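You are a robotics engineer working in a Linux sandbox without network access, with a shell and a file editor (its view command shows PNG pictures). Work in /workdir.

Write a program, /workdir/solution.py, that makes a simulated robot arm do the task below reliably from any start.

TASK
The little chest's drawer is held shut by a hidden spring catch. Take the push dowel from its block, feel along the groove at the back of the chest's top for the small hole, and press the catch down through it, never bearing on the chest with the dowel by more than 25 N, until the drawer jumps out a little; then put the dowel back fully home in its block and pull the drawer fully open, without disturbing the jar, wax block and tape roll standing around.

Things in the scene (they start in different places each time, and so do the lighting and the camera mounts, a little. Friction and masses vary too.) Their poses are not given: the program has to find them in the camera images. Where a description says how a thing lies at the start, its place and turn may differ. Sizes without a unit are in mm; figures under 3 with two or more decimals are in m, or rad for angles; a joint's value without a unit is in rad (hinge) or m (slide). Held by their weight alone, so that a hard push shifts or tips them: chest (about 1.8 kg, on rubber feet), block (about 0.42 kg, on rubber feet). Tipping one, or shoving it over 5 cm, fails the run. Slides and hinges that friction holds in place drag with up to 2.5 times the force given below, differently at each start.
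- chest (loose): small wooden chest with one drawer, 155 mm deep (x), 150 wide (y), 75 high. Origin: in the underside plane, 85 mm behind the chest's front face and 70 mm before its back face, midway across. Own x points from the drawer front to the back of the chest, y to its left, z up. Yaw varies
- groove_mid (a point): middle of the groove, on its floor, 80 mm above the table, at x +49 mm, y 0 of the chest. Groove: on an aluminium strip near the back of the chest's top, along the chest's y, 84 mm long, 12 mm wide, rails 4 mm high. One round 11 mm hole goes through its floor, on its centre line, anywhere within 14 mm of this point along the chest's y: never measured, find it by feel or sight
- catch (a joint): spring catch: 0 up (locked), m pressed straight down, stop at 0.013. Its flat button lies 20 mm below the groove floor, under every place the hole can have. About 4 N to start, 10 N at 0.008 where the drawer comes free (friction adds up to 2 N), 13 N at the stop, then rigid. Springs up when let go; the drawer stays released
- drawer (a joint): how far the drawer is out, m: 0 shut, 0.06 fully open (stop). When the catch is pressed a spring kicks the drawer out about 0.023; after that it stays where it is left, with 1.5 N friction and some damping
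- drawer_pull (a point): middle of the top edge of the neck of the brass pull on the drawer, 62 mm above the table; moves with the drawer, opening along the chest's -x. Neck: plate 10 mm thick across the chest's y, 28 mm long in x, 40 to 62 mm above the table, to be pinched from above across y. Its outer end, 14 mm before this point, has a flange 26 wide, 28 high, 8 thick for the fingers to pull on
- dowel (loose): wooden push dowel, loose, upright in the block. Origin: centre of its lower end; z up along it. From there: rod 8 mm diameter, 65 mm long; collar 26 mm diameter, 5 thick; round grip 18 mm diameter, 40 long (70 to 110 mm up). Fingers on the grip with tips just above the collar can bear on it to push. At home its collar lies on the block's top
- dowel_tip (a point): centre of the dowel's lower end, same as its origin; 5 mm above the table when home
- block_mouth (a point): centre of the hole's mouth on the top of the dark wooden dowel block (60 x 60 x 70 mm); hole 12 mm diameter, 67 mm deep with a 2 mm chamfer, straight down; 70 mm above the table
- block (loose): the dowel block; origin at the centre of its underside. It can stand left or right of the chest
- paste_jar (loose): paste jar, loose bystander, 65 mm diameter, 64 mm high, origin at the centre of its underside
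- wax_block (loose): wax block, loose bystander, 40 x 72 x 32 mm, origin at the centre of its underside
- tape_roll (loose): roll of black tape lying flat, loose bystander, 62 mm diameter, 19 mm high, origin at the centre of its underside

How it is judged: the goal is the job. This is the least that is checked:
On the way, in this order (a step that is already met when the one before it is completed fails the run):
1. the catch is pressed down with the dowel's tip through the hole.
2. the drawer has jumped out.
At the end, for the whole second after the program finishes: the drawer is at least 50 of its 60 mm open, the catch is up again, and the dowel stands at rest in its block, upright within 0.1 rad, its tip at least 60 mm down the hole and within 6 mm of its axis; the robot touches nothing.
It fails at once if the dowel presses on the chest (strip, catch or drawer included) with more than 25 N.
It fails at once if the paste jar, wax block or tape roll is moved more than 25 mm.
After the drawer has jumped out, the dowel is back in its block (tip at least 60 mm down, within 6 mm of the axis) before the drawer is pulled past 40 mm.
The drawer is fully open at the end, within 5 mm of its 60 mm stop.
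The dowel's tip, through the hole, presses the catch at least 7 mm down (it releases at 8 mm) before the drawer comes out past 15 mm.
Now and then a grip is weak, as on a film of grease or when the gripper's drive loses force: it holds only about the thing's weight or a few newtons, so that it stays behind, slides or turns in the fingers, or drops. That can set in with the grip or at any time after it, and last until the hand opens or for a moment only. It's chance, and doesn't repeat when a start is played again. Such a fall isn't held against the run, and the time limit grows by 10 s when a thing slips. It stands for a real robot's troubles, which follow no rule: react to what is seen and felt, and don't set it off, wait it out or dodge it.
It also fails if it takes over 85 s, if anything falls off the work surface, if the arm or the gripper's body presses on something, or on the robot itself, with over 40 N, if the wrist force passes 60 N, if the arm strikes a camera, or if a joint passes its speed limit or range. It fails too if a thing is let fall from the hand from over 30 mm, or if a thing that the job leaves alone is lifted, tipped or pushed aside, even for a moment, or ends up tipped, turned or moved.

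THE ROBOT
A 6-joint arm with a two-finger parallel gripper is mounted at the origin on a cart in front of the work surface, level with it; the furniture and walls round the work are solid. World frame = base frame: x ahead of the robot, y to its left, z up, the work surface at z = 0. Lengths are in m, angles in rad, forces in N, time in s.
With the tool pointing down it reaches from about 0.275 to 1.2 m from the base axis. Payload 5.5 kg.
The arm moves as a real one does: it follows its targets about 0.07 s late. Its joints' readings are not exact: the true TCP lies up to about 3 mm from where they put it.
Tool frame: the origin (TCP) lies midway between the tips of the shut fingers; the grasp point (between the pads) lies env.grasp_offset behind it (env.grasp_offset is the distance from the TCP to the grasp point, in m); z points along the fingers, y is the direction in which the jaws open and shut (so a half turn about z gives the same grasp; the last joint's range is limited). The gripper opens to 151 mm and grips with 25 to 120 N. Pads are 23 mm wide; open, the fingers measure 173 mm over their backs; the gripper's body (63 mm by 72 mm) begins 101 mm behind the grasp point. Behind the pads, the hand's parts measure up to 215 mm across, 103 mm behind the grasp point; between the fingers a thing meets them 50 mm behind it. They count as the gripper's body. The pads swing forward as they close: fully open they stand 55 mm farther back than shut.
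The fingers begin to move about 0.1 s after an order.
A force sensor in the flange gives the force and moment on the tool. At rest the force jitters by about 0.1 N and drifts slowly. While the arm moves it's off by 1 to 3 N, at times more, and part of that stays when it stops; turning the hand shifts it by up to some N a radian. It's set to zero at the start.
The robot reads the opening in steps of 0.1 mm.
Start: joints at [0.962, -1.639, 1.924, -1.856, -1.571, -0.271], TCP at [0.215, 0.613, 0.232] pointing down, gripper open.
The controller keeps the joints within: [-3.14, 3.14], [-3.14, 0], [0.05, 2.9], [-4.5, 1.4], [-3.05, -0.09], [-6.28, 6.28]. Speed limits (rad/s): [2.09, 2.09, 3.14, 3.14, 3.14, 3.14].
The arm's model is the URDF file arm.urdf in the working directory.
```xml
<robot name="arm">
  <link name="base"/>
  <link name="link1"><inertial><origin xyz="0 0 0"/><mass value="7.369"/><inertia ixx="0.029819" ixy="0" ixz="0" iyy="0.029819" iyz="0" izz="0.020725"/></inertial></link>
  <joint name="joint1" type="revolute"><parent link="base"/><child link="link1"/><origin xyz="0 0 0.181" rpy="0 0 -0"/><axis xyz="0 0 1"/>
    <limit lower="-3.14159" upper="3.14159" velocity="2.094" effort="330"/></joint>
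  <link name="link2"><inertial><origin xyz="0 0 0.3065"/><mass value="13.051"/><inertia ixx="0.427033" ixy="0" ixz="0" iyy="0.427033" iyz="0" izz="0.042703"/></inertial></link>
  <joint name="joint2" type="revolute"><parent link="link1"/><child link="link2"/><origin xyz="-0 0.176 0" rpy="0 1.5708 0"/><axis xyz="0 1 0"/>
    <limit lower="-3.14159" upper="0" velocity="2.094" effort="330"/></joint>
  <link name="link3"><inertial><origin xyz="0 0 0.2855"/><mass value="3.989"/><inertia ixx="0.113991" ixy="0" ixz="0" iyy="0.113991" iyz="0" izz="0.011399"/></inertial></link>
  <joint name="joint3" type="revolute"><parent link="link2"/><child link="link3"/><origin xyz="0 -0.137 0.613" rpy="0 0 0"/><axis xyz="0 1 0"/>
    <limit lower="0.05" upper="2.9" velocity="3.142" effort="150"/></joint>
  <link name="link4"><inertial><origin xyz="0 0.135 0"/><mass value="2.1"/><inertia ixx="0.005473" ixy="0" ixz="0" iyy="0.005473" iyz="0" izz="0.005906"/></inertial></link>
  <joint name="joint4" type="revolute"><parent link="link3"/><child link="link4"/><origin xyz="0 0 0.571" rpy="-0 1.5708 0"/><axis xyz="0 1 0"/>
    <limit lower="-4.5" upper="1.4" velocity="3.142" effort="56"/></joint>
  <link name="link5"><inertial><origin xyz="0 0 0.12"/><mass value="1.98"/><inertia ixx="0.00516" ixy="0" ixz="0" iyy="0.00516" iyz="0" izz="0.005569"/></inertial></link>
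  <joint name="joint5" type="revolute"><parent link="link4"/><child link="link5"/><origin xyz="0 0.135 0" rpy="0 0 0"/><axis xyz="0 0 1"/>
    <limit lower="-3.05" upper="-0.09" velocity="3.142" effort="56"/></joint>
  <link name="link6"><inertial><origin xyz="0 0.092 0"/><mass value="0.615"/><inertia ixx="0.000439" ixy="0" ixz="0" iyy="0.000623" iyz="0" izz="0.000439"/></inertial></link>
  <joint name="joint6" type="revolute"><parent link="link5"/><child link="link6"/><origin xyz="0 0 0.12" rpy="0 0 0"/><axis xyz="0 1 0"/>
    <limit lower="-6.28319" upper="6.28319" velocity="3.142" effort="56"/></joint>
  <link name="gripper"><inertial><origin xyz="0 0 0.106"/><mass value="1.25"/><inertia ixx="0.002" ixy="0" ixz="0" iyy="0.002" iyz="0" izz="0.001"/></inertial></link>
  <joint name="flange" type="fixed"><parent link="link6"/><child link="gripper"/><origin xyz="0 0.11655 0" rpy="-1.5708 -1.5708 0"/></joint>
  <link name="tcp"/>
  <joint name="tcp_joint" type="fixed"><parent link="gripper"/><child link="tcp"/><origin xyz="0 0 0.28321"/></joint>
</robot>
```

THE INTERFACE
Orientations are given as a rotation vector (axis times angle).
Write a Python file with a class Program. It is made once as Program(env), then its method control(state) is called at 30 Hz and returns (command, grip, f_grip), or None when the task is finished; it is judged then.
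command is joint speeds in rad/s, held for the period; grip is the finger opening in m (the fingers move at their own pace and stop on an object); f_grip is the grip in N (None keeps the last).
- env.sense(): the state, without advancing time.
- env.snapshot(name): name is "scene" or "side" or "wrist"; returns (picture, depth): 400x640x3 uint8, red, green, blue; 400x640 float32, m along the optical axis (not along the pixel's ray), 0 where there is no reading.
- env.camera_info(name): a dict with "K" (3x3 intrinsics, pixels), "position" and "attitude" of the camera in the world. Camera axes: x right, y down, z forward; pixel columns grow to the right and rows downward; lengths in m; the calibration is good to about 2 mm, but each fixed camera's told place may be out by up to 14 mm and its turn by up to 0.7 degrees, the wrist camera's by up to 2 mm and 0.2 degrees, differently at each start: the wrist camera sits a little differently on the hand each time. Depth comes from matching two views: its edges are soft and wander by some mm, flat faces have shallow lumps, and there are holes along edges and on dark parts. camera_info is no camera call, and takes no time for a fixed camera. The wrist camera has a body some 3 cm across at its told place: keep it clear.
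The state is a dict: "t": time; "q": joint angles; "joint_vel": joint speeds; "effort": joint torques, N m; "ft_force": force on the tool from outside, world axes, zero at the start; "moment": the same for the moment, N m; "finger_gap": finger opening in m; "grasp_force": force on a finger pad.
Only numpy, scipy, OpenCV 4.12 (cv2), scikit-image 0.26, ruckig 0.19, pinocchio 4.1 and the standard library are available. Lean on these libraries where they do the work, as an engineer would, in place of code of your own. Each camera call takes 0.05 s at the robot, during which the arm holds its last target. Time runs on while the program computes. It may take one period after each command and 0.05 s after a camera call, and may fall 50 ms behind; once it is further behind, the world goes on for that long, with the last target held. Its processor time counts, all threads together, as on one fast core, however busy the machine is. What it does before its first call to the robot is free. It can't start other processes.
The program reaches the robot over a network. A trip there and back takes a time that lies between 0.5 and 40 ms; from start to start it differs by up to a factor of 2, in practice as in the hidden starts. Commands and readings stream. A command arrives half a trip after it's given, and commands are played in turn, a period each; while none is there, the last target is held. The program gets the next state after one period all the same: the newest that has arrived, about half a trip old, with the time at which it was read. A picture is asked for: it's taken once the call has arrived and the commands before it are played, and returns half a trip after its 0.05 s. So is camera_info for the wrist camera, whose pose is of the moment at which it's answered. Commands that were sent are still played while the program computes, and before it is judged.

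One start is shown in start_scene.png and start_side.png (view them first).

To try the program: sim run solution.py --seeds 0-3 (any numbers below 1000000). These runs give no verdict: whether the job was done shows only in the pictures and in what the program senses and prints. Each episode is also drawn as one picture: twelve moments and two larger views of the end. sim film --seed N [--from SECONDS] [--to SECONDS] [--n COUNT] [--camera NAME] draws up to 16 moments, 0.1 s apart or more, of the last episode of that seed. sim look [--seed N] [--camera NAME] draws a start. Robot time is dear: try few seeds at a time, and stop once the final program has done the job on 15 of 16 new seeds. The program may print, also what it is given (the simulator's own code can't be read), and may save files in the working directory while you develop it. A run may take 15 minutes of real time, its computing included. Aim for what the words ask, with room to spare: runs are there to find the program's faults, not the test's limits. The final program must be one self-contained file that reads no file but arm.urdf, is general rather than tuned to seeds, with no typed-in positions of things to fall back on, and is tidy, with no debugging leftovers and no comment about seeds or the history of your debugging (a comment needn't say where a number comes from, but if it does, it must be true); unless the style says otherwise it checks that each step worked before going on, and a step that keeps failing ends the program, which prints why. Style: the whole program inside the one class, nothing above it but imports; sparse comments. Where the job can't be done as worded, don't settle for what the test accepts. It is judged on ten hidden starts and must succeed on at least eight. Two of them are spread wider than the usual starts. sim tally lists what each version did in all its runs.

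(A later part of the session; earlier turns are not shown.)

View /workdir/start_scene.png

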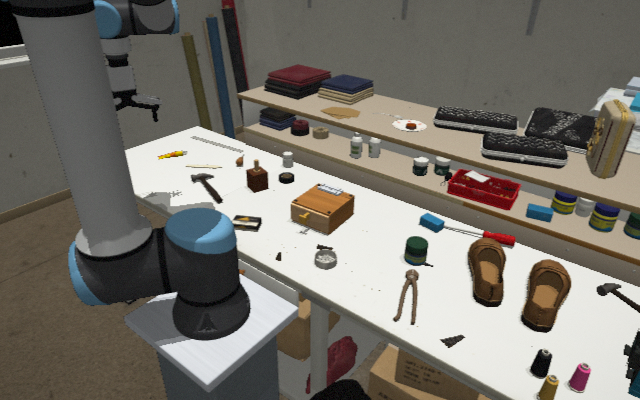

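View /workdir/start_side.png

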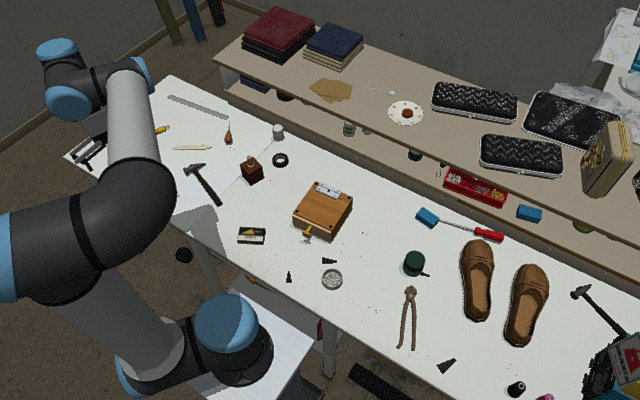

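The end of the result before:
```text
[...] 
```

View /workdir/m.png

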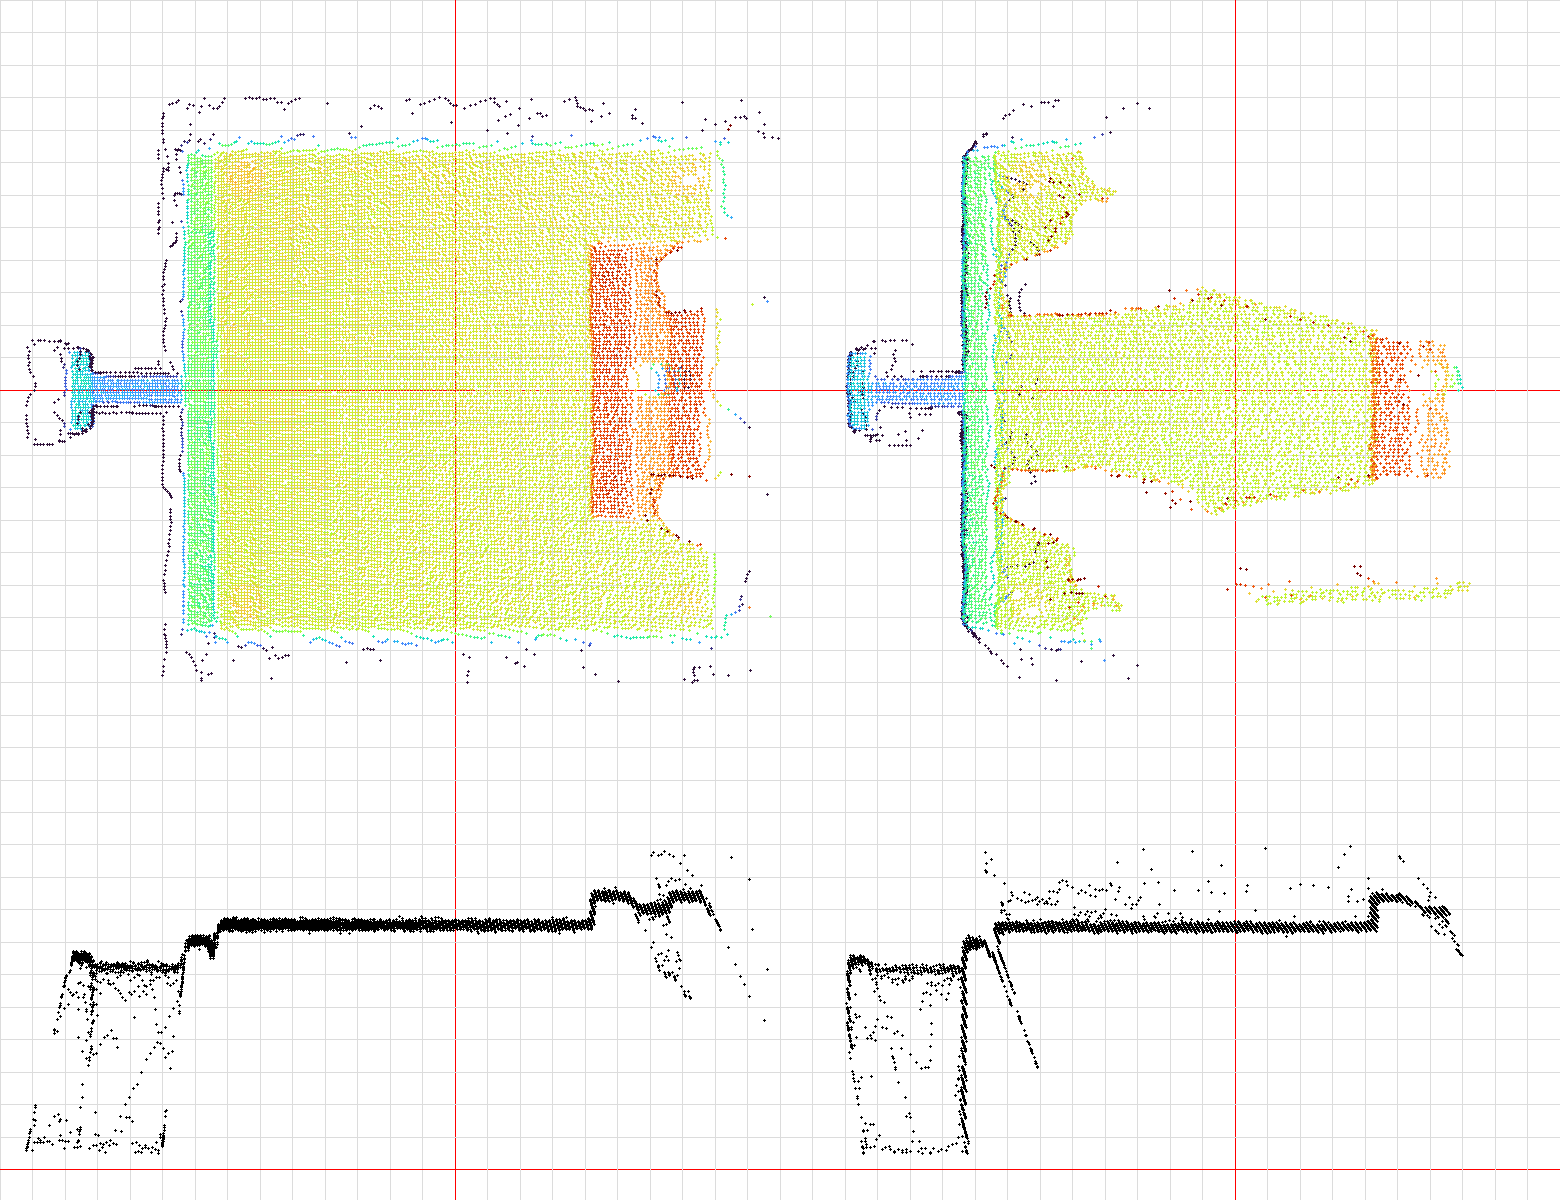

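```bash
cd /workdir; cat > solution.py <<'E'
import itertools
from types import SimpleNamespace

import cv2
import numpy as np
import pinocchio as pin
import ruckig
from scipy import ndimage, optimize


class Program:
    """Frees the chest's drawer with the dowel, puts the dowel back and opens the drawer.

    A hand pose is (x, y, z, lean x, lean y, yaw): all angles zero is straight down with the
    wrist camera on the robot's side. A dowel pose is (tip, axis), the axis towards the grip.
    """

    DT = 1 / 30
    UP = np.array([0.0, 0.0, 1.0])
    HAND_DOWN = np.diag([-1.0, 1.0, -1.0])
    YAW_MIN = -4.2  # hand yaw stays within one turn from here, to suit the last joint's range
    MAX_LEAN = 0.9
    GRIP_FORCE = 40.0
    OPEN = 0.040
    NARROW = 0.030
    PAD_HALF_WIDTH = 0.0115

    CHEST_TOP, CHEST_FRONT, CHEST_SIZE = 0.075, -0.085, (0.155, 0.150)
    GROOVE_X, GROOVE_FLOOR, RAIL_HEIGHT = 0.049, 0.080, 0.004
    BUTTON_DEPTH, PRESS_DEPTH, PRESS_FORCE = 0.020, 0.0095, 16.0
    BOARD_TOP, BOARD_X = 0.070, -0.0905  # top edge of the shut drawer's front board
    NECK_TOP, NECK_X, DRAWER_STROKE = 0.062, -0.109, 0.060
    BLOCK_TOP = 0.070
    ROD_LENGTH, COLLAR_TOP, DOWEL_LENGTH = 0.065, 0.070, 0.110
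    DOWEL_PARTS = ((0.0, 0.065, 0.004), (0.065, 0.070, 0.013), (0.070, 0.110, 0.009))

    SURVEY_Z, TRAVEL_Z, CARRY_Z = 0.35, 0.195, 0.125  # the last is the dowel tip's height
    CELL, MAP_CORNER, MAP_SHAPE = 0.004, np.array([0.0, -1.0]), (300, 500)

    class Failed(Exception):
        """The job can't go on."""

    class Dropped(Exception):
        """The dowel is no longer between the fingers."""

    def __init__(self, env):
        self.env = env
        self.model = pin.buildModelFromUrdf("arm.urdf")
        self.data = self.model.createData()
        self.tcp = self.model.getFrameId("tcp")
        self.state = env.sense()
        self.q = np.array(self.state["q"], float)
        hand = self.forward(self.q)
        self.pose = self.pose_of(hand.translation, hand.rotation)
        info = env.camera_info("wrist")
        self.wrist_K = np.array(info["K"])
        self.mount = hand.inverse() * self.placement(info)
        self.gap = self.OPEN
        self.force_zero = np.zeros(3)
        self.chest = self.hole = self.block = None
        self.held = None  # the dowel's pose in the tool frame
        self.expected = None  # the dowel's pose in the world, where it was last left
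        self.released = False
        self.references = []  # views from before the dowel was moved
        self.tall_things = np.empty((0, 3))
        self.script = self.job()

    def control(self, state):
        self.state = state
        try:
            next(self.script)
        except StopIteration:
            return None
        except self.Failed as why:
            print(f"Stopped at {state['t']:.1f} s: {why}")
            return None
        speed = (self.inverse(self.pose, self.q) - self.q) / self.DT
        speed /= max(1.0, np.max(np.abs(speed) / (0.85 * self.model.velocityLimit)))
        self.q = self.q + speed * self.DT
        return speed, self.gap, self.GRIP_FORCE

    # ---- the job

    def job(self):
        yield from self.survey()
        yield from self.use_dowel()
        yield from self.open_drawer()
        print(f"Done at {self.state['t']:.1f} s.")

    def survey(self):
        centre = self.spot_chest()
        for shift in (0.0, 0.25, -0.25):
            yield from self.move([centre[0] - 0.05, centre[1] + shift, self.SURVEY_Z, 0, 0, 0])
            if not self.references:
                yield from self.calibrate_camera()
            view = yield from self.look()
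            self.references.append(view)
            if self.chest is None:
                self.chest = self.fit_chest(view, centre)
            if self.block is None:
                self.block = self.spot_block(view)
            if self.chest is not None and self.block is not None:
                break
        else:
            raise self.Failed("the chest or the dowel block was not found")
        yield from self.move(self.over_chest(self.GROOVE_X, self.TRAVEL_Z))
        view = yield from self.look()
        self.references.append(view)
        self.update_chest(view)
        self.expected = (self.block - self.ROD_LENGTH * self.UP, self.UP)

    def use_dowel(self):
        presses = 0
        for _ in range(16):
            try:
                if self.held is None:
                    dowel = yield from self.locate_dowel()
                    if self.released and self.is_home(dowel):
                        return
                    yield from self.pick(dowel)
                elif self.grip_angle() > self.MAX_LEAN + 0.1:
                    yield from self.lay_down()
                elif self.released or not self.well_held():
                    yield from self.stow()
                elif presses < 4:
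                    presses += 1
                    yield from self.press_catch()
                else:
                    yield from self.stow()
                    raise self.Failed("the catch could not be released")
            except self.Dropped:
                print(f"The dowel left the fingers at {self.state['t']:.1f} s; looking for it.")
                self.held = self.expected = None
                yield from self.rise()
                self.gap = self.OPEN
        raise self.Failed("the dowel could not be held or put back in its block")

    def locate_dowel(self):
        for _ in range(2):
            if self.expected is None:
                self.expected = yield from self.search_dowel()
            tip, axis = self.expected
            grip = tip + 0.09 * axis
            yield from self.travel([*grip[:2], max(grip[2] + 0.045, 0.14), 0, 0, self.chest_yaw()])
            view = yield from self.look()
            dowel = self.find_loose_dowel(view, self.expected)
            if dowel is not None:
                self.last_view = view
                if self.is_home(dowel):
                    self.block = self.fit_block(view, dowel)
                    self.references += [view] if len(self.references) < 3 else []
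                return dowel
            self.expected = None
        raise self.Failed("the dowel could not be measured")

    def search_dowel(self):
        here = self.pose[:2].copy()
        chest = self.chest.translation[:2]
        for x, y in (here, self.block[:2], chest, here - [0.15, 0], chest + [0.04, 0.15], chest + [0.04, -0.15]):
            yield from self.travel([x, y, self.SURVEY_Z - 0.07, 0, 0, 0])
            view = yield from self.look()
            dowel = self.find_loose_dowel(view)
            if dowel is not None:
                return dowel
        raise self.Failed("the dowel is nowhere to be seen")

    def pick(self, dowel):
        tip, axis = dowel
        standing = axis[2] > 0.85
        if standing:
            turn = self.turn_between(self.UP, axis) @ self.rotation([0, 0, 0, 0, 0, self.chest_yaw()])
            grasp = self.pose_of(tip + (self.COLLAR_TOP + 0.003) * axis, turn)
            way_out = axis
        else:
            grasp = self.plan_grasp(dowel, self.height_map(dowel))
            if grasp is None:
                raise self.Failed("the dowel lies where the fingers can't get at it")
            way_out = self.UP
            self.gap = self.NARROW
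        yield from self.travel(self.shifted(grasp, 0.06 * way_out))
        self.expected = dowel
        if not standing:
            view = yield from self.look()
            seen = self.find_loose_dowel(view, dowel)
            if seen is not None:
                shift = seen[0] + 0.085 * seen[1] - (tip + 0.085 * axis)
                grasp, (tip, axis) = self.shifted(grasp, shift), seen
                yield from self.move(self.shifted(grasp, 0.06 * way_out))
        if (yield from self.probe(grasp, 0.06, 8.0)):
            yield from self.rise()
            return
        yield from self.grip(0.0)
        if abs(self.state["finger_gap"] - 0.018) > 0.004:
            yield from self.grip(self.OPEN)
            yield from self.rise()
            return
        turn = self.rotation(self.pose)
        self.held = (turn.T @ (tip - self.pose[:3]), turn.T @ axis)
        yield from self.move(self.shifted(self.pose, (0.07 if standing else 0.03) * way_out), 0.15)
        yield from self.rise()
        yield from self.check_dowel()

    def press_catch(self):
        yield from self.travel(self.carrying([*self.hole[:2], self.CARRY_Z], self.chest_yaw()))
        view = yield from self.check_dowel()
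        self.update_chest(view)
        self.released = not self.drawer_shut(view)
        if self.released or not self.well_held():
            return
        hover = self.pose.copy()
        entry = yield from self.feel_for_hole()
        if entry is not None:
            yield from self.push_button(entry)
        yield from self.move([*self.pose[:2], hover[2], *self.pose[3:]], 0.12)
        view = yield from self.check_dowel()
        self.released = not self.drawer_shut(view)

    def feel_for_hole(self):
        """Taps along the groove, outwards from where the hole was seen, until the tip sinks in."""
        for offset in 0.002 * np.array([0, 1, -1, 2, -2, 3, -3]):
            entry = self.carrying(self.hole + offset * self.chest.rotation[:, 1], self.chest_yaw())
            above = self.shifted(entry, (self.RAIL_HEIGHT + 0.003) * self.UP)
            if (yield from self.probe(above, 0.06, 4.0)):
                return None
            if not (yield from self.probe(self.shifted(entry, -0.004 * self.UP), 0.008, 3.0)):
                return entry
            yield from self.move(above)
        return None

    def push_button(self, entry):
        button = self.shifted(entry, -self.BUTTON_DEPTH * self.UP)
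        if (yield from self.probe(self.shifted(button, 0.002 * self.UP), 0.02, 8.0, zero=False)):
            return
        for extra in np.arange(0.0, 0.018, 0.0015):
            goal = self.shifted(button, -(self.PRESS_DEPTH + extra) * self.UP)
            stopped = yield from self.probe(goal, 0.008, self.PRESS_FORCE, zero=False)
            yield from self.wait(0.2)
            view = yield from self.look()
            if stopped or not self.drawer_shut(view):
                return

    def stow(self):
        yaw = self.plan_stow()
        for _ in range(3):
            yield from self.travel(self.carrying([*self.block[:2], self.CARRY_Z], yaw))
            hover = self.pose.copy()
            view = yield from self.check_dowel()
            if self.grip_angle() > self.MAX_LEAN + 0.1:
                return
            self.block = self.fit_block(view)
            mouth = self.carrying(self.block, yaw)
            yield from self.move(self.shifted(mouth, 0.008 * self.UP), 0.12)
            if not (yield from self.probe(self.shifted(mouth, -0.006 * self.UP), 0.02, 5.0)):
                seat = self.shifted(mouth, -self.ROD_LENGTH * self.UP)
                if not (yield from self.probe(self.shifted(seat, 0.004 * self.UP), 0.06, 8.0, zero=False)):
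                    yield from self.probe(self.shifted(seat, -0.003 * self.UP), 0.008, 4.0)
                if self.pose[2] < seat[2] + 0.02:
                    yield from self.let_go()
                    self.expected = (self.block - self.ROD_LENGTH * self.UP, self.UP)
                    return
            yield from self.move([*self.pose[:2], hover[2], *self.pose[3:]], 0.12)
        raise self.Failed("the dowel does not go into its block")

    def lay_down(self):
        """Puts a dowel that is held crosswise on a free spot, turned to suit a leaning grasp."""
        goal, dowel = self.plan_lay_down()
        yield from self.travel(self.shifted(goal, 0.10 * self.UP))
        yield from self.move(self.shifted(goal, 0.012 * self.UP), 0.15)
        yield from self.probe(goal, 0.015, 3.0)
        yield from self.let_go()
        self.expected = dowel

    def let_go(self):
        self.held = None
        yield from self.grip(self.NARROW)
        yield from self.move(self.shifted(self.pose, 0.06 * self.UP), 0.15)
        self.gap = self.OPEN

    def open_drawer(self):
        out = 0.02
        for attempt in range(4):
            yield from self.travel(self.over_chest(-0.02 - out / 2, self.TRAVEL_Z))
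            view = yield from self.look()
            self.update_chest(view)
            out = self.drawer_travel(view)
            if out is None:
                raise self.Failed("the drawer's front is not to be seen")
            if out > self.DRAWER_STROKE - 0.0025:
                return
            if attempt < 3:
                yield from self.pull_drawer(out)
        raise self.Failed(f"the drawer opens no farther than {1000 * out:.0f} mm")

    def pull_drawer(self, out):
        yield from self.move(self.over_chest(self.NECK_X - out, 0.105))
        view = yield from self.look()
        grasp = self.pose.copy()
        grasp[:3] = self.find_neck(view, out) - 0.019 * self.UP
        yield from self.move([*grasp[:2], *self.pose[2:]])
        if not (yield from self.probe(grasp, 0.06, 6.0)):
            yield from self.grip(0.0)
            if abs(self.state["finger_gap"] - 0.010) < 0.004:
                outwards = -self.chest.rotation[:, 0]
                stop = self.shifted(grasp, (self.DRAWER_STROKE - out) * outwards)
                yield from self.probe(self.shifted(stop, -0.003 * outwards), 0.04, 12.0)
                yield from self.probe(self.shifted(stop, 0.005 * outwards), 0.006, 8.0, zero=False)
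            yield from self.grip(self.OPEN)
        yield from self.move([*self.pose[:2], 0.11, *self.pose[3:]], 0.15)

    # ---- where things are, and how the dowel is held

    def chest_yaw(self):
        return np.arctan2(self.chest.rotation[1, 0], self.chest.rotation[0, 0])

    def over_chest(self, x, z):
        return np.array([*self.chest.act(np.array([x, 0.0, 0.0]))[:2], z, 0, 0, self.chest_yaw()])

    def is_home(self, dowel):
        tip, axis = dowel
        offset = tip - self.block
        return axis[2] > np.cos(0.08) and np.hypot(*offset[:2]) < 0.01 and offset[2] < -0.061

    def grip_angle(self):
        return np.arccos(np.clip(-self.held[1][2], -1, 1))

    def well_held(self):
        tip, axis = self.held
        return self.grip_angle() < 0.15 and -tip @ axis < self.COLLAR_TOP + 0.014

    def carrying(self, tip_goal, yaw):
        """The hand pose that holds the dowel upright with its tip at tip_goal."""
        tip, axis = self.held
        turn = self.rotation([0, 0, 0, 0, 0, yaw])
        turn = self.turn_between(turn @ axis, self.UP) @ turn
        return self.pose_of(np.asarray(tip_goal) - turn @ tip, turn)

    # ---- planning for a dowel that has been dropped

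    def lying_grasp(self, dowel, lean):
        """Grasp from above with the fingers leaning to point towards the dowel's tip."""
        tip, axis = dowel
        ahead = self.unit(-axis * [1, 1, 0])
        z = np.sin(lean) * ahead - np.cos(lean) * self.UP
        x = np.cos(lean) * ahead + np.sin(lean) * self.UP
        across = np.linalg.norm(np.cross(z, axis))
        point = tip + (self.COLLAR_TOP + 0.003 + self.PAD_HALF_WIDTH * across) * axis
        point += 0.007 * max(0.0, 1 - lean / 0.8) * across * z
        return self.pose_of(point, np.column_stack([x, np.cross(z, x), z]))

    def plan_grasp(self, dowel, heights):
        slope = np.arccos(dowel[1][2])
        leans = [lean for lean in (min(self.MAX_LEAN, slope), 0.8) if slope - lean < self.MAX_LEAN]
        for lean in leans + [0.0, 0.25, -0.25, 0.5, -0.5]:
            grasp = self.lying_grasp(dowel, lean)
            if self.is_clear(grasp, heights):
                return grasp
        return None

    def plan_stow(self):
        if self.grip_angle() < 0.3:
            return self.chest_yaw()
        heights = self.height_map()
        seat = self.block - self.ROD_LENGTH * self.UP
        for yaw in sorted(np.arange(self.YAW_MIN + 0.2, self.YAW_MIN + 6.1, 0.3), key=lambda a: abs(a - self.pose[5])):
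            if all(self.is_clear(self.carrying(seat + up * self.UP, yaw), heights) for up in (0.0, 0.12)):
                return yaw
        raise self.Failed("there is no room to bring the dowel to its block")

    def plan_lay_down(self):
        heights = self.height_map()
        room = ndimage.distance_transform_edt(heights < 0.006) * self.CELL
        cells = 5 * np.argwhere(room[::5, ::5] > 0.06)
        spots = self.MAP_CORNER + (cells + 0.5) * self.CELL
        cost = np.linalg.norm(spots - self.pose[:2], axis=1) - 4 * np.minimum(room[tuple(cells.T)], 0.11)
        tip, axis = self.held
        level = self.rotation([0, 0, 0, 0, 0, 0])
        ahead = self.unit(-(level @ axis) * [1, 1, 0])
        level = self.turn_between(level @ axis, self.unit(-ahead - 0.1 * self.UP)) @ level
        headings = sorted((-np.pi / 2 + a + side for a in (0, 0.4, -0.4) for side in (0, np.pi)),
                          key=lambda a: abs(a - self.pose[5]))
        for spot, heading in itertools.product(spots[np.argsort(cost)[:40]], headings):
            turn = pin.exp3(heading * self.UP) @ level
            collar = np.array([*spot, self.chest.translation[2] + 0.013])
            dowel = (collar - self.COLLAR_TOP * turn @ axis, turn @ axis)
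            goal = self.pose_of(dowel[0] - turn @ tip, turn)
            regrasp = self.lying_grasp(dowel, self.MAX_LEAN)
            if self.is_clear(self.shifted(goal, 0.003 * self.UP), heights) and self.is_clear(regrasp, heights):
                return goal, dowel
        raise self.Failed("there is no free spot to take the dowel anew")

    def height_map(self, dowel=None):
        """Heights of everything but the dowel; what has not been seen counts as low obstacle."""
        views = self.references + [self.last_view]
        points = np.vstack([view.points[view.crisp & ~view.hand][::2] for view in views] + [self.tall_things])
        points = points[(np.linalg.norm(points[:, :2] - self.block[:2], axis=1) > 0.02)
                        | (points[:, 2] < self.BLOCK_TOP)]
        for pose in (dowel, self.expected):
            if pose is not None:
                points = points[self.dowel_distance(points, *pose) > 0.004]
        heights = np.full(self.MAP_SHAPE, -1.0)
        cells, inside = self.cells(points)
        np.maximum.at(heights, tuple(cells[inside].T), points[inside, 2])
        unseen = heights < -0.02
        distance, nearest = ndimage.distance_transform_edt(unseen, return_indices=True)
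        return np.where(distance > 5, 0.02, heights[tuple(nearest)])

    def is_clear(self, pose, heights):
        """Whether the arm can take this pose, with hand and wrist above everything around."""
        q = self.joint_path(pose)[-1]
        hand = self.forward(q)
        wrist = np.array([self.data.oMi[joint].translation for joint in (4, 5, 6)])
        if (np.linalg.norm(hand.translation - pose[:3]) > 1e-3 or q[2] > 2.55
                or np.any(q < self.model.lowerPositionLimit + 0.2) or np.any(q > self.model.upperPositionLimit - 0.2)
                or np.linalg.norm(wrist[:, :2], axis=1).min() < 0.3):
            return False
        pad = self.NARROW / 2
        boxes = [((-0.0115, pad, -0.05), (0.0115, pad + 0.011, -0.002)),
                 ((-0.0115, -pad - 0.011, -0.05), (0.0115, -pad, -0.002)),
                 ((-0.026, -0.058, -0.13), (0.026, 0.058, -0.05)),
                 ((-0.045, -0.058, -0.29), (0.045, 0.058, -0.115)),
                 ((0.04, -0.035, -0.26), (0.125, 0.035, -0.195))]
        corners = [self.box_points(*box, 0.006 if box[1][2] > -0.01 else 0.012) for box in boxes]
        body = np.vstack(corners) @ hand.rotation.T + hand.translation
        joints = (wrist[:, None] + self.box_points([-0.08] * 3, [0.08] * 3, 0.04)).reshape(-1, 3)
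        points = np.vstack([body, joints])
        cells, inside = self.cells(points)
        return bool(np.all(points[inside, 2] > heights[tuple(cells[inside].T)]))

    def cells(self, points):
        cells = np.floor((points[:, :2] - self.MAP_CORNER) / self.CELL).astype(int)
        return cells, np.all((cells >= 0) & (cells < self.MAP_SHAPE), axis=1)

    @staticmethod
    def box_points(low, high, step):
        axes = [np.linspace(a, b, int(np.ceil((b - a) / step)) + 1) for a, b in zip(low, high)]
        return np.stack(np.meshgrid(*axes), axis=-1).reshape(-1, 3)

    # ---- seeing

    @staticmethod
    def placement(info):
        return pin.SE3(pin.exp3(np.array(info["attitude"], float)), np.array(info["position"], float))

    def picture(self, name, K, camera):
        raw = self.env.snapshot(name)[1]
        depth = np.where(raw > 0, raw, cv2.medianBlur(raw, 3))
        rows, columns = np.indices(depth.shape, dtype=np.float32)
        rays = np.dstack([(columns - K[0, 2]) / K[0, 0], (rows - K[1, 2]) / K[1, 1], np.ones_like(rows)])
        rays = (rays @ camera.rotation.T).astype(np.float32)
        spread = cv2.morphologyEx(depth, cv2.MORPH_GRADIENT, np.ones((3, 3), np.uint8))
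        return SimpleNamespace(camera=camera, depth=depth, rays=rays, valid=depth > 0,
                               crisp=(depth > 0) & (spread < 0.04 * depth),
                               points=rays * depth[..., None] + camera.translation.astype(np.float32))

    def look(self):
        yield from self.settle()
        hand = self.forward(self.q)
        view = self.picture("wrist", self.wrist_K, hand * self.mount)
        view.local = (view.points - hand.translation) @ hand.rotation
        view.hand = (view.local[..., 2] < 0.004) & (np.abs(view.local[..., :2]) < [0.05, 0.08]).all(axis=-1)
        return view

    def calibrate_camera(self):
        """Corrects the wrist camera's place on the hand by where it sees the finger pads."""
        view = yield from self.look()
        points = view.local[view.valid & view.hand]
        points = points[(points[:, 2] > -0.032) & (points[:, 2] < -0.012)]
        face = np.median(points[np.abs(points[:, 0] - self.PAD_HALF_WIDTH) < 0.004, 0])
        across = points[np.abs(points[:, 0] - face) < 0.0015, 1]
        if min(np.sum(across > 0), np.sum(across < 0)) > 20:
            middle = np.mean([np.percentile(side, [4, 96]) for side in (across[across > 0], across[across < 0])])
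            self.mount.translation -= np.array([face - self.PAD_HALF_WIDTH, middle, 0.0])

    def spot_chest(self):
        """Rough middle of the chest: a free-standing flat top of its height, in a fixed camera."""
        for name in ("side", "scene"):
            info = self.env.camera_info(name)
            view = self.picture(name, np.array(info["K"]), self.placement(info))
            points = view.points[view.valid]
            points = points[(points[:, 0] > 0.25) & (np.linalg.norm(points[:, :2], axis=1) < 1.15)]
            table = points[np.abs(points[:, 2]) < 0.04][::10]
            for band in (0.015, 0.008, 0.005, 0.005):
                plane = np.linalg.lstsq(np.c_[table[:, :2], np.ones(len(table))], table[:, 2], rcond=None)[0]
                table = table[np.abs(table[:, :2] @ plane[:2] + plane[2] - table[:, 2]) < band]
            points[:, 2] -= points[:, :2] @ plane[:2] + plane[2]
            cells, inside = self.cells(points[np.abs(points[:, 2] - self.CHEST_TOP - 0.002) < 0.011])
            top = np.zeros(self.MAP_SHAPE, np.float32)
            top[tuple(cells[inside].T)] = 1
            top = cv2.morphologyEx(top, cv2.MORPH_CLOSE, np.ones((3, 3), np.uint8))
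            radius = np.hypot(*np.mgrid[-35:36, -35:36]) * self.CELL
            disc, ring = radius < 0.075, (radius > 0.115) & (radius < 0.14)
            score = cv2.filter2D(top, -1, disc / disc.sum() - ring / ring.sum())
            if score.max() > 0.6:
                centre = self.MAP_CORNER + (np.array(np.unravel_index(score.argmax(), score.shape)) + 0.5) * self.CELL
                self.tall_things = points[(points[:, 0] > centre[0] + 0.05) & (points[:, 2] > 0.13)]
                return centre
        raise self.Failed("the fixed cameras show no chest")

    def flat_top(self, view, centre, height, radius, relief):
        """Outline of the level face near centre: its middle, sides and angle, or None."""
        z = view.points[..., 2]
        distance = np.linalg.norm(view.points[..., :2] - np.asarray(centre[:2], np.float32), axis=-1)
        core = view.crisp & (distance < radius) & (np.abs(z - height) < 0.008)
        if core.sum() < 50:
            return None
        height = np.median(z[core])
        face = view.valid & (distance < 2.2 * radius) & (z > height - 0.0028) & (z < height + relief)
        face = cv2.morphologyEx(face.astype(np.uint8), cv2.MORPH_OPEN, np.ones((3, 3), np.uint8))
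        labels, _ = ndimage.label(face)
        votes = np.bincount(labels[core])
        votes[0] = 0
        middle, sides, angle = cv2.minAreaRect(view.points[labels == votes.argmax()][:, :2] * 1000)
        return np.array([middle[0] / 1000, middle[1] / 1000, height]), np.array(sides) / 1000, np.radians(angle)

    def fit_chest(self, view, centre):
        outline = self.flat_top(view, centre, self.CHEST_TOP, 0.07, 0.013)
        if outline is None or np.abs(outline[1] - np.mean(self.CHEST_SIZE)).max() > 0.016:
            return None
        middle, _, angle = outline
        points = view.points[view.valid & (np.abs(view.points[..., 2] - middle[2]) < 0.02)][::2]
        best, most = None, 0
        for quarter in range(4):
            turn = pin.exp3((angle + quarter * np.pi / 2) * self.UP)
            chest = pin.SE3(turn, middle - turn @ [self.CHEST_FRONT + self.CHEST_SIZE[0] / 2, 0, self.CHEST_TOP])
            x, y, z = ((points - chest.translation) @ turn).T
            strip = (np.abs(x - self.GROOVE_X) < 0.02) & (np.abs(y) < 0.06) & (np.abs(z - self.GROOVE_FLOOR - 0.003) < 0.004)
            pull = (x < -0.1) & (x > -0.2) & (np.abs(y) < 0.012) & (np.abs(z - self.NECK_TOP) < 0.005)
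            if turn[0, 0] > 0 and strip.sum() + pull.sum() > most:
                best, most = chest, strip.sum() + pull.sum()
        return best

    def update_chest(self, view):
        chest = self.fit_chest(view, self.chest.translation)
        if chest is not None:
            self.chest = chest
        hole = self.find_hole(view)
        if hole is not None:
            self.hole = hole
        elif self.hole is None:
            self.hole = self.chest.act(np.array([self.GROOVE_X, 0.0, self.GROOVE_FLOOR]))

    def in_chest(self, points):
        return np.moveaxis((points - self.chest.translation) @ self.chest.rotation, -1, 0)

    def find_hole(self, view):
        floor = self.chest.translation[2] + self.GROOVE_FLOOR
        reach = (floor - view.camera.translation[2]) / view.rays[..., 2:]
        on_floor = view.camera.translation + reach * view.rays
        x, y, _ = self.in_chest(on_floor)
        groove = (np.abs(x - self.GROOVE_X) < 0.009) & (np.abs(y) < 0.028)
        sunk = groove & (~view.valid | (view.points[..., 2] < floor - 0.002))
        labels, count = ndimage.label(ndimage.binary_opening(sunk, np.ones((3, 3))))
        if count == 0:
            return None
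        rim = on_floor[labels == np.bincount(labels[labels > 0]).argmax()]
        diameters = 4 * np.sqrt(np.linalg.eigvalsh(np.cov(rim[:, :2].T)))
        return rim.mean(axis=0) if np.abs(diameters - 0.011).max() < 0.003 else None

    def drawer_travel(self, view):
        x, y, z = self.in_chest(view.points[view.valid])
        board = x[(x < self.CHEST_FRONT - 0.001) & (x > -0.165) & (np.abs(np.abs(y) - 0.038) < 0.02)
                  & (np.abs(z - self.BOARD_TOP) < 0.002)]
        return self.BOARD_X - np.median(board) if len(board) > 80 else None

    def drawer_shut(self, view):
        out = self.drawer_travel(view)
        return out is not None and out < 0.006

    def find_neck(self, view, out):
        """Middle of the top edge of the pull's neck."""
        seen = self.drawer_travel(view)
        neck_x = self.NECK_X - (out if seen is None else seen)
        x, y, z = self.in_chest(view.points[view.valid])
        neck = (np.abs(x - neck_x) < 0.009) & (np.abs(y) < 0.012) & (np.abs(z - self.NECK_TOP) < 0.003)
        if neck.sum() < 30:
            raise self.Failed("the drawer's pull is not to be seen")
        return self.chest.act(np.array([neck_x, np.mean(y[neck]), np.median(z[neck])]))

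    def spot_block(self, view):
        """Rough mouth of the block: a slim knob of the dowel's height with a flat top round it."""
        z = view.points[..., 2]
        top = view.points[view.valid & (np.abs(z - self.BLOCK_TOP) < 0.007)]
        labels, _ = ndimage.label(view.valid & (z > 0.098) & (z < 0.13))
        best, most = None, 40
        for label, box in enumerate(ndimage.find_objects(labels), 1):
            knob = view.points[box][labels[box] == label]
            if len(knob) < 15 or np.ptp(knob[:, :2], axis=0).max() > 0.04 or knob[:, 2].max() < 0.106:
                continue
            centre = np.median(knob[knob[:, 2] > np.median(knob[:, 2])], axis=0)
            distance = np.linalg.norm(top[:, :2] - centre[:2], axis=1)
            sectors = np.arctan2(*(top[distance < 0.03, :2] - centre[:2]).T) // (np.pi / 4)
            if len(np.unique(sectors)) >= 6 and len(sectors) > most:
                best, most = np.array([*centre[:2], np.median(top[distance < 0.03, 2])]), len(sectors)
        return best

    def fit_block(self, view, dowel=None):
        outline = self.flat_top(view, self.block, self.block[2], 0.028, 0.0028)
        if outline is not None and np.abs(outline[1] - 0.06).max() < 0.004:
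            return outline[0]
        return self.block if dowel is None else dowel[0] + self.ROD_LENGTH * dowel[1]

    def dowel_distance(self, points, tip, axis):
        along = (points - tip) @ axis
        off_axis = np.linalg.norm(points - tip - along[:, None] * axis, axis=1)
        distances = []
        for start, end, radius in self.DOWEL_PARTS:
            a, r = np.maximum(start - along, along - end), off_axis - radius
            distances.append(np.hypot(np.maximum(a, 0), np.maximum(r, 0)) + np.minimum(np.maximum(a, r), 0))
        return np.min(distances, axis=0)

    def fit_dowel(self, points, guess=None):
        """The dowel's pose that best explains the points, and the share of them that it explains."""
        points = points[::1 + len(points) // 600].astype(float)

        def refine(tip, axis):
            sideways = np.linalg.svd(axis[None])[2][1:]

            def pose(p):
                turned = self.unit(axis + p[3:] @ sideways / 0.05)
                return tip + self.COLLAR_TOP * (axis - turned) + p[:3], turned

            fit = optimize.least_squares(lambda p: np.r_[self.dowel_distance(points, *pose(p)), 0.1 * p], np.zeros(5),
                                         loss="cauchy", f_scale=0.001, x_scale=0.001, max_nfev=25, ftol=1e-4)
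            return pose(fit.x), np.mean(np.abs(fit.fun[:-5]) < 0.0015)

        fits = [] if guess is None else [refine(*guess)]
        if not fits or fits[0][1] < 0.85:
            middle = points.mean(axis=0)
            main = np.linalg.svd(points - middle, full_matrices=False)[2][0]
            for axis in (main, -main):
                starts = [(middle - along * axis, axis) for along in np.arange(0.04, 0.105, 0.004)]
                fits.append(refine(*min(starts, key=lambda s: np.abs(self.dowel_distance(points, *s)).mean())))
        return max(fits, key=lambda fit: fit[1])

    def find_loose_dowel(self, view, guess=None):
        """Looks for the dowel above the block and wherever the first views showed empty space."""
        candidate = view.crisp & ~view.hand & (view.points[..., 2] > 0.005) & (view.points[..., 2] < 0.2)
        if guess is not None:
            candidate &= np.linalg.norm(view.points - (guess[0] + 0.06 * guess[1]), axis=-1) < 0.09
        points = view.points[candidate]
        fresh = (np.linalg.norm(points[:, :2] - self.block[:2], axis=1) < 0.025) & (points[:, 2] > self.block[2] + 0.003)
        for reference in self.references:
            local = (points - reference.camera.translation) @ reference.camera.rotation
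            pixels = np.rint(local @ self.wrist_K.T[:, 1::-1] / local[:, 2:]).astype(int)
            inside = np.all((pixels >= 0) & (pixels < reference.depth.shape), axis=1)
            free = cv2.erode(reference.depth, np.ones((5, 5), np.uint8))
            fresh[inside] |= local[inside, 2] < free[tuple(pixels[inside].T)] - 0.006
        candidate[candidate] = fresh
        if self.released:
            x, y, z = self.in_chest(view.points)
            candidate &= ~((x > -0.16) & (x < -0.08) & (np.abs(y) < 0.08) & (z > 0.03) & (z < self.BOARD_TOP + 0.003))
        labels, _ = ndimage.label(cv2.dilate(candidate.astype(np.uint8), np.ones((7, 7), np.uint8)))
        sizes = np.bincount(labels[candidate], minlength=1)
        for label in np.argsort(-sizes)[:5]:
            if sizes[label] < 80:
                break
            points = view.points[candidate & (labels == label)]
            upright = (np.array([*np.median(points[:, :2], axis=0), points[:, 2].max() - self.DOWEL_LENGTH]), self.UP)
            dowel, share = self.fit_dowel(points, guess or upright)
            if share > 0.7 and np.ptp((points - dowel[0]) @ dowel[1]) > 0.03:
                return dowel
        return None

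    def check_dowel(self):
        """Measures how the dowel sits in the fingers now."""
        for _ in range(3):
            view = yield from self.look()
            x, y, z = np.moveaxis(view.local, -1, 0)
            between = (np.abs(y) < np.where(z > 0.003, 0.014, 0.007)) & (z > -0.045)
            near = np.linalg.norm(view.local + 0.0, axis=-1) < 0.115
            points = view.local[view.crisp & between & near & (view.points[..., 2] > 0.09)]
            if len(points) < 30:
                raise self.Dropped
            dowel, share = self.fit_dowel(points, self.held)
            if share > 0.6:
                self.held = dowel
                break
            yield from self.wait(0.1)
        return view

    # ---- moving

    @staticmethod
    def unit(vector):
        return vector / np.linalg.norm(vector)

    @staticmethod
    def turn_between(a, b):
        return pin.Quaternion.FromTwoVectors(np.asarray(a, float), np.asarray(b, float)).toRotationMatrix()

    @staticmethod
    def shifted(pose, offset):
        return pose + np.r_[offset, 0, 0, 0]

    def rotation(self, pose):
        return pin.exp3(np.array([pose[3], pose[4], 0.0])) @ pin.exp3(pose[5] * self.UP) @ self.HAND_DOWN

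    def pose_of(self, position, rotation):
        lean = self.turn_between(-self.UP, rotation[:, 2])
        spin = lean.T @ rotation @ self.HAND_DOWN
        yaw = (np.arctan2(spin[1, 0], spin[0, 0]) - self.YAW_MIN) % (2 * np.pi) + self.YAW_MIN
        return np.r_[position, pin.log3(lean)[:2], yaw]

    def forward(self, q):
        pin.framesForwardKinematics(self.model, self.data, q)
        return self.data.oMf[self.tcp].copy()

    def inverse(self, pose, q):
        rotation = self.rotation(pose)
        for _ in range(4):
            hand = self.forward(q)
            error = np.r_[pose[:3] - hand.translation, pin.log3(rotation @ hand.rotation.T)]
            jacobian = pin.computeFrameJacobian(self.model, self.data, q, self.tcp, pin.LOCAL_WORLD_ALIGNED)
            q = q + jacobian.T @ np.linalg.solve(jacobian @ jacobian.T + 1e-6 * np.eye(6), error)
        return q

    def joint_path(self, goal, steps=10):
        path = [self.q]
        for pose in np.linspace(self.pose, goal, steps + 1)[1:]:
            path.append(self.inverse(pose, path[-1]))
        return np.array(path)

    def tick(self):
        yield
        if self.held is not None and self.state["finger_gap"] < 0.006:
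            raise self.Dropped

    def wait(self, seconds):
        for _ in range(round(seconds / self.DT)):
            yield from self.tick()

    def settle(self):
        for _ in range(20):
            if np.abs(self.state["q"] - self.q).max() < 1.5e-4:
                break
            yield from self.tick()

    def grip(self, gap):
        self.gap = gap
        yield from self.wait(0.25)
        gaps = []
        while len(gaps) < 4 or (np.ptp(gaps[-4:]) > 2e-4 and len(gaps) < 60):
            gaps.append(self.state["finger_gap"])
            yield from self.tick()

    def line(self, goal, speed):
        """Poses, one a period, of a smooth straight move within the joints' speed limits."""
        start, goal = self.pose.copy(), np.asarray(goal, float)
        path = self.joint_path(goal)
        length = np.linalg.norm(goal[:3] - start[:3])
        joint_time = np.max(np.abs(np.diff(path, axis=0)) / self.model.velocityLimit) * (len(path) - 1)
        plan, profile = ruckig.InputParameter(1), ruckig.Trajectory(1)
        plan.current_position, plan.target_position = [0.0], [1.0]
        plan.max_velocity = [1 / max(length / speed, joint_time / 0.6, 0.05)]
        plan.max_acceleration = [1 / max(length / min(1.0, 8 * speed), joint_time / 1.2, 0.01)]
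        plan.max_jerk = [8 * plan.max_acceleration[0]]
        ruckig.Ruckig(1).calculate(plan, profile)
        times = np.arange(self.DT, profile.duration + self.DT, self.DT)
        return [start + profile.at_time(min(t, profile.duration))[0][0] * (goal - start) for t in times]

    def move(self, goal, speed=0.45):
        for self.pose in self.line(goal, speed):
            yield from self.tick()

    def rise(self):
        """Goes straight up until the fingers, and the dowel if they hold it, clear everything."""
        lift = 0.14 - self.pose[2]
        if self.held is not None:
            lift = max(lift, self.CARRY_Z - self.pose[2] - (self.rotation(self.pose) @ self.held[0])[2])
        if lift > 0.003:
            yield from self.move(self.shifted(self.pose, lift * self.UP), 0.25)

    def travel(self, goal):
        """Moves to goal without passing low over anything; big turns are made higher up."""
        goal = np.asarray(goal, float)
        turning = np.abs(goal[3:] - self.pose[3:]).max() > 0.7
        if turning or np.linalg.norm(goal[:2] - self.pose[:2]) > 0.02:
            height = self.TRAVEL_Z + 0.02 if turning else 0.135
            if self.pose[2] < height:
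                yield from self.move([*self.pose[:2], height, *self.pose[3:]])
            if goal[2] < height:
                yield from self.move([*goal[:2], height, *goal[3:]])
        yield from self.move(goal)

    def probe(self, goal, speed, limit, zero=True):
        """Moves towards goal until something resists with the limit force; True if it does."""
        if zero:
            yield from self.settle()
            self.force_zero = np.array(self.state["ft_force"])
        direction = self.unit(goal[:3] - self.pose[:3])
        poses = self.line(goal, speed)
        for self.pose in poses + [poses[-1]] * 4:
            yield from self.tick()
            force = self.state["ft_force"] - self.force_zero
            if -force @ direction > limit or np.linalg.norm(force) > limit + 6:
                lead = (self.pose[:3] - self.forward(np.array(self.state["q"])).translation) @ direction
                self.pose = self.shifted(self.pose, -max(lead, 0.0) * direction)
                yield from self.wait(0.1)
                return True
        return False
E
cat > harness.py <<'E'

import pickle, time, traceback, inspect
Base = Program
class Program(Base):
    def __init__(s, env):
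        s.log=[]; s.shots=[]; s.phase=''
        Base.__init__(s, env)
    def p(s,*a): print(f"{s.state['t']:.1f}",*[np.round(np.asarray(x)*1,4) if isinstance(x,(np.ndarray,float,np.floating)) else x for x in a])
    def control(s, st):
        try: r=Base.control(s,st)
        except Exception: traceback.print_exc(); print(traceback.format_exc()); r=None
        s.log.append((dict(st),s.pose.copy(),s.phase,s.force_zero.copy()))
        if r is None:
            n=f'data/r{int(time.time()*1000)%10**9}.pk'; pickle.dump((s.shots,s.log),open(n,'wb')); print(n)
        return r
    def picture(s,name,K,camera):
        env=s.env; shot=env.snapshot(name)
        s.env=SimpleNamespace(snapshot=lambda n:shot); v=Base.picture(s,name,K,camera); s.env=env
        s.shots.append(dict(name=name,im=shot[0],depth=shot[1],K=K,cam=camera.homogeneous,q=s.q.copy(),t=s.state['t'],phase=s.phase,held=s.held,block=s.block,chest=None if s.chest is None else s.chest.homogeneous,mount=s.mount.homogeneous,released=s.released,expected=s.expected))
        return v
    def probe(s,goal,speed,limit,zero=True):
        n=len(s.log); r=yield from Base.probe(s,goal,speed,limit,zero)
        F=np.array([l[0]['ft_force']-s.force_zero for l in s.log[n:]])
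        s.p('  probe',speed,limit,r,'short mm',round(1e3*np.linalg.norm(goal[:3]-s.pose[:3]),1),'Fmax',F[np.linalg.norm(F,axis=1).argmax()].round(1),'Fend',F[-1].round(1)) if (r or VERB) else None
        return r
    def fit_dowel(s,pts,guess=None):
        r=Base.fit_dowel(s,pts,guess)
        if VERB or r[1]<.85: s.p('  dowel',len(pts),(r[0][0]*1e3).round(1),r[0][1].round(3),round(r[1],2))
        return r
    def flat_top(s,*a):
        r=Base.flat_top(s,*a)
        if VERB: s.p('  top',None if r is None else ((r[0]*1e3).round(1),(r[1]*1e3).round(1),round(r[2],3)))
        return r
    def find_hole(s,v):
        r=Base.find_hole(s,v)
        if VERB: s.p('  hole',None if r is None else ((r*1e3).round(1),(s.in_chest(r)*1e3).round(1)))
        return r
    def drawer_travel(s,v):
        r=Base.drawer_travel(s,v)
        if VERB or s.phase=='pull_drawer': s.p('  drawer',r)
        return r
def _wrap(n):
    def g(s,*a):
        s.phase=n; s.p(n)
        return (yield from getattr(Base,n)(s,*a))
    setattr(Program,n,g)
for _n in 'locate_dowel search_dowel pick press_catch stow lay_down open_drawer pull_drawer'.split(): _wrap(_n)
E
cat > mk.sh <<'E'
#!/bin/bash
# usage: mk.sh verbose [extra.py]
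(cat solution.py; echo "VERB=$1"; cat harness.py; [ -n "$2" ] && cat $2) > dev.py
E
chmod +x mk.sh; ./mk.sh 1; sim run dev.py --seeds 0
```

```text
seed 0: ran (37.53 s, 0.14 s of it while the program computed)
  peaks (forces smoothed over 0.04 s; joint_speed as a share of its limit): {'wrist_N': 12.81, 'joint_speed': 0.6}
  printed:
    2.7   top (array([642.9, -82.1,  76.8]), array([148.5, 155.2]), np.float64(1.321))
    4.1   top (array([643.4, -82. ,  77.9]), array([149. , 155.5]), np.float64(1.333))
    4.1   hole (array([697.6, -98.2,  82.9]), array([49. , -2.9, 80. ]))
    4.1 locate_dowel
    5.6   dowel 475 [ 517.5 -309.3    7.2] [0.001 0.009 1.   ] 0.99
    5.6   top (array([ 517.2, -308.6,   72.6]), array([60.4, 59.2]), np.float64(0.182))
    5.6 pick
    7.5   probe 0.06 8.0 False short mm 0.0 Fmax [-1.  -0.9 -0.1] Fend [-0.1 -0.4 -0.3]
    9.4   dowel 788 [ 0.3  1.1 73.1] [-0.009 -0.008 -1.   ] 0.99
    9.4 press_catch
    10.8   dowel 788 [ 0.4  1.1 73.1] [-0.011 -0.01  -1.   ] 0.99
    10.8   top (array([643.4, -82. ,  78. ]), array([148.3, 155.3]), np.float64(1.327))
    10.8   hole (array([697. , -98.4,  83. ]), array([48.5, -3. , 80. ]))
    10.8   drawer -0.0009
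    11.9   probe 0.06 4.0 False short mm 0.0 Fmax [-0.6  0.8 -0.7] Fend [ 0.4  0.3 -0. ]
    13.7   probe 0.008 3.0 False short mm 0.0 Fmax [-1.3  0.4  0. ] Fend [-1.1  0.4  0.1]
    14.8   probe 0.02 8.0 False short mm 0.0 Fmax [-1.8  0.4  0.5] Fend [-0.8 -0.2 -0.2]
    16.6   probe 0.008 16.0 False short mm 0.0 Fmax [-2.4  1.2 13. ] Fend [-1.3  1.   9.4]
    17.5   drawer 0.0196
    18.5   dowel 783 [ 0.5  1.7 73.1] [-0.013 -0.015 -1.   ] 0.99
    18.5   drawer 0.0205
    18.5 stow
    19.9   dowel 780 [-0.2  0.6 73. ] [-0.005 -0.003 -1.   ] 0.99
    19.9   top (array([ 516.7, -308.7,   72.4]), array([58.9, 59.4]), np.float64(0.176))
    21.9   probe 0.02 5.0 False short mm 0.0 Fmax [ 0.2 -0.2 -1.6] Fend [0.  0.2 0.2]
    23.2   probe 0.06 8.0 False short mm 0.0 Fmax [-0.8 -0.8 -0.2] Fend [-0.5 -0.6 -0.1]
    24.1   probe 0.008 4.0 True short mm 3.1 Fmax [-4.   4.6 14.6] Fend [-3.8  4.6 11.5]
    25.1 locate_dowel
    25.6   dowel 515 [ 516.  -309.9    7.3] [0.005 0.015 1.   ] 0.99
    25.6   top (array([ 517. , -308.6,   72.5]), array([61. , 58.7]), np.float64(0.206))
    25.6 open_drawer
    27.0   top (array([644.3, -82.8,  77.4]), array([148.9, 156.6]), np.float64(1.329))
    27.0   hole (array([697.5, -98.8,  82.4]), array([48. , -2.8, 80. ]))
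    27.0   drawer 0.0223
    27.0 pull_drawer
    28.1   drawer 0.0233
    29.9   probe 0.06 6.0 False short mm 0.0 Fmax [-0.8  1.  -0.2] Fend [-0.1  0.8  0. ]
    32.3   probe 0.04 12.0 False short mm 0.0 Fmax [ 4.2 -2.2 -5.9] Fend [ 3.2 -2.1 -5.5]
    33.3   probe 0.006 8.0 True short mm 4.8 Fmax [  9.3  -4.2 -11.9] Fend [ 6.  -3.7 -9.6]
    36.1   top (array([644.8, -82.7,  77.5]), array([148.5, 157.8]), np.float64(1.324))
    36.1   hole (array([696.5, -98.8,  82.5]), array([46.6, -3.1, 80. ]))
    36.1   drawer 0.0605
    Done at 36.1 s.
    data/r214942027.pk
seed 0 drawn, picture: /workdir/pics/film_4_0.png
1 run
```

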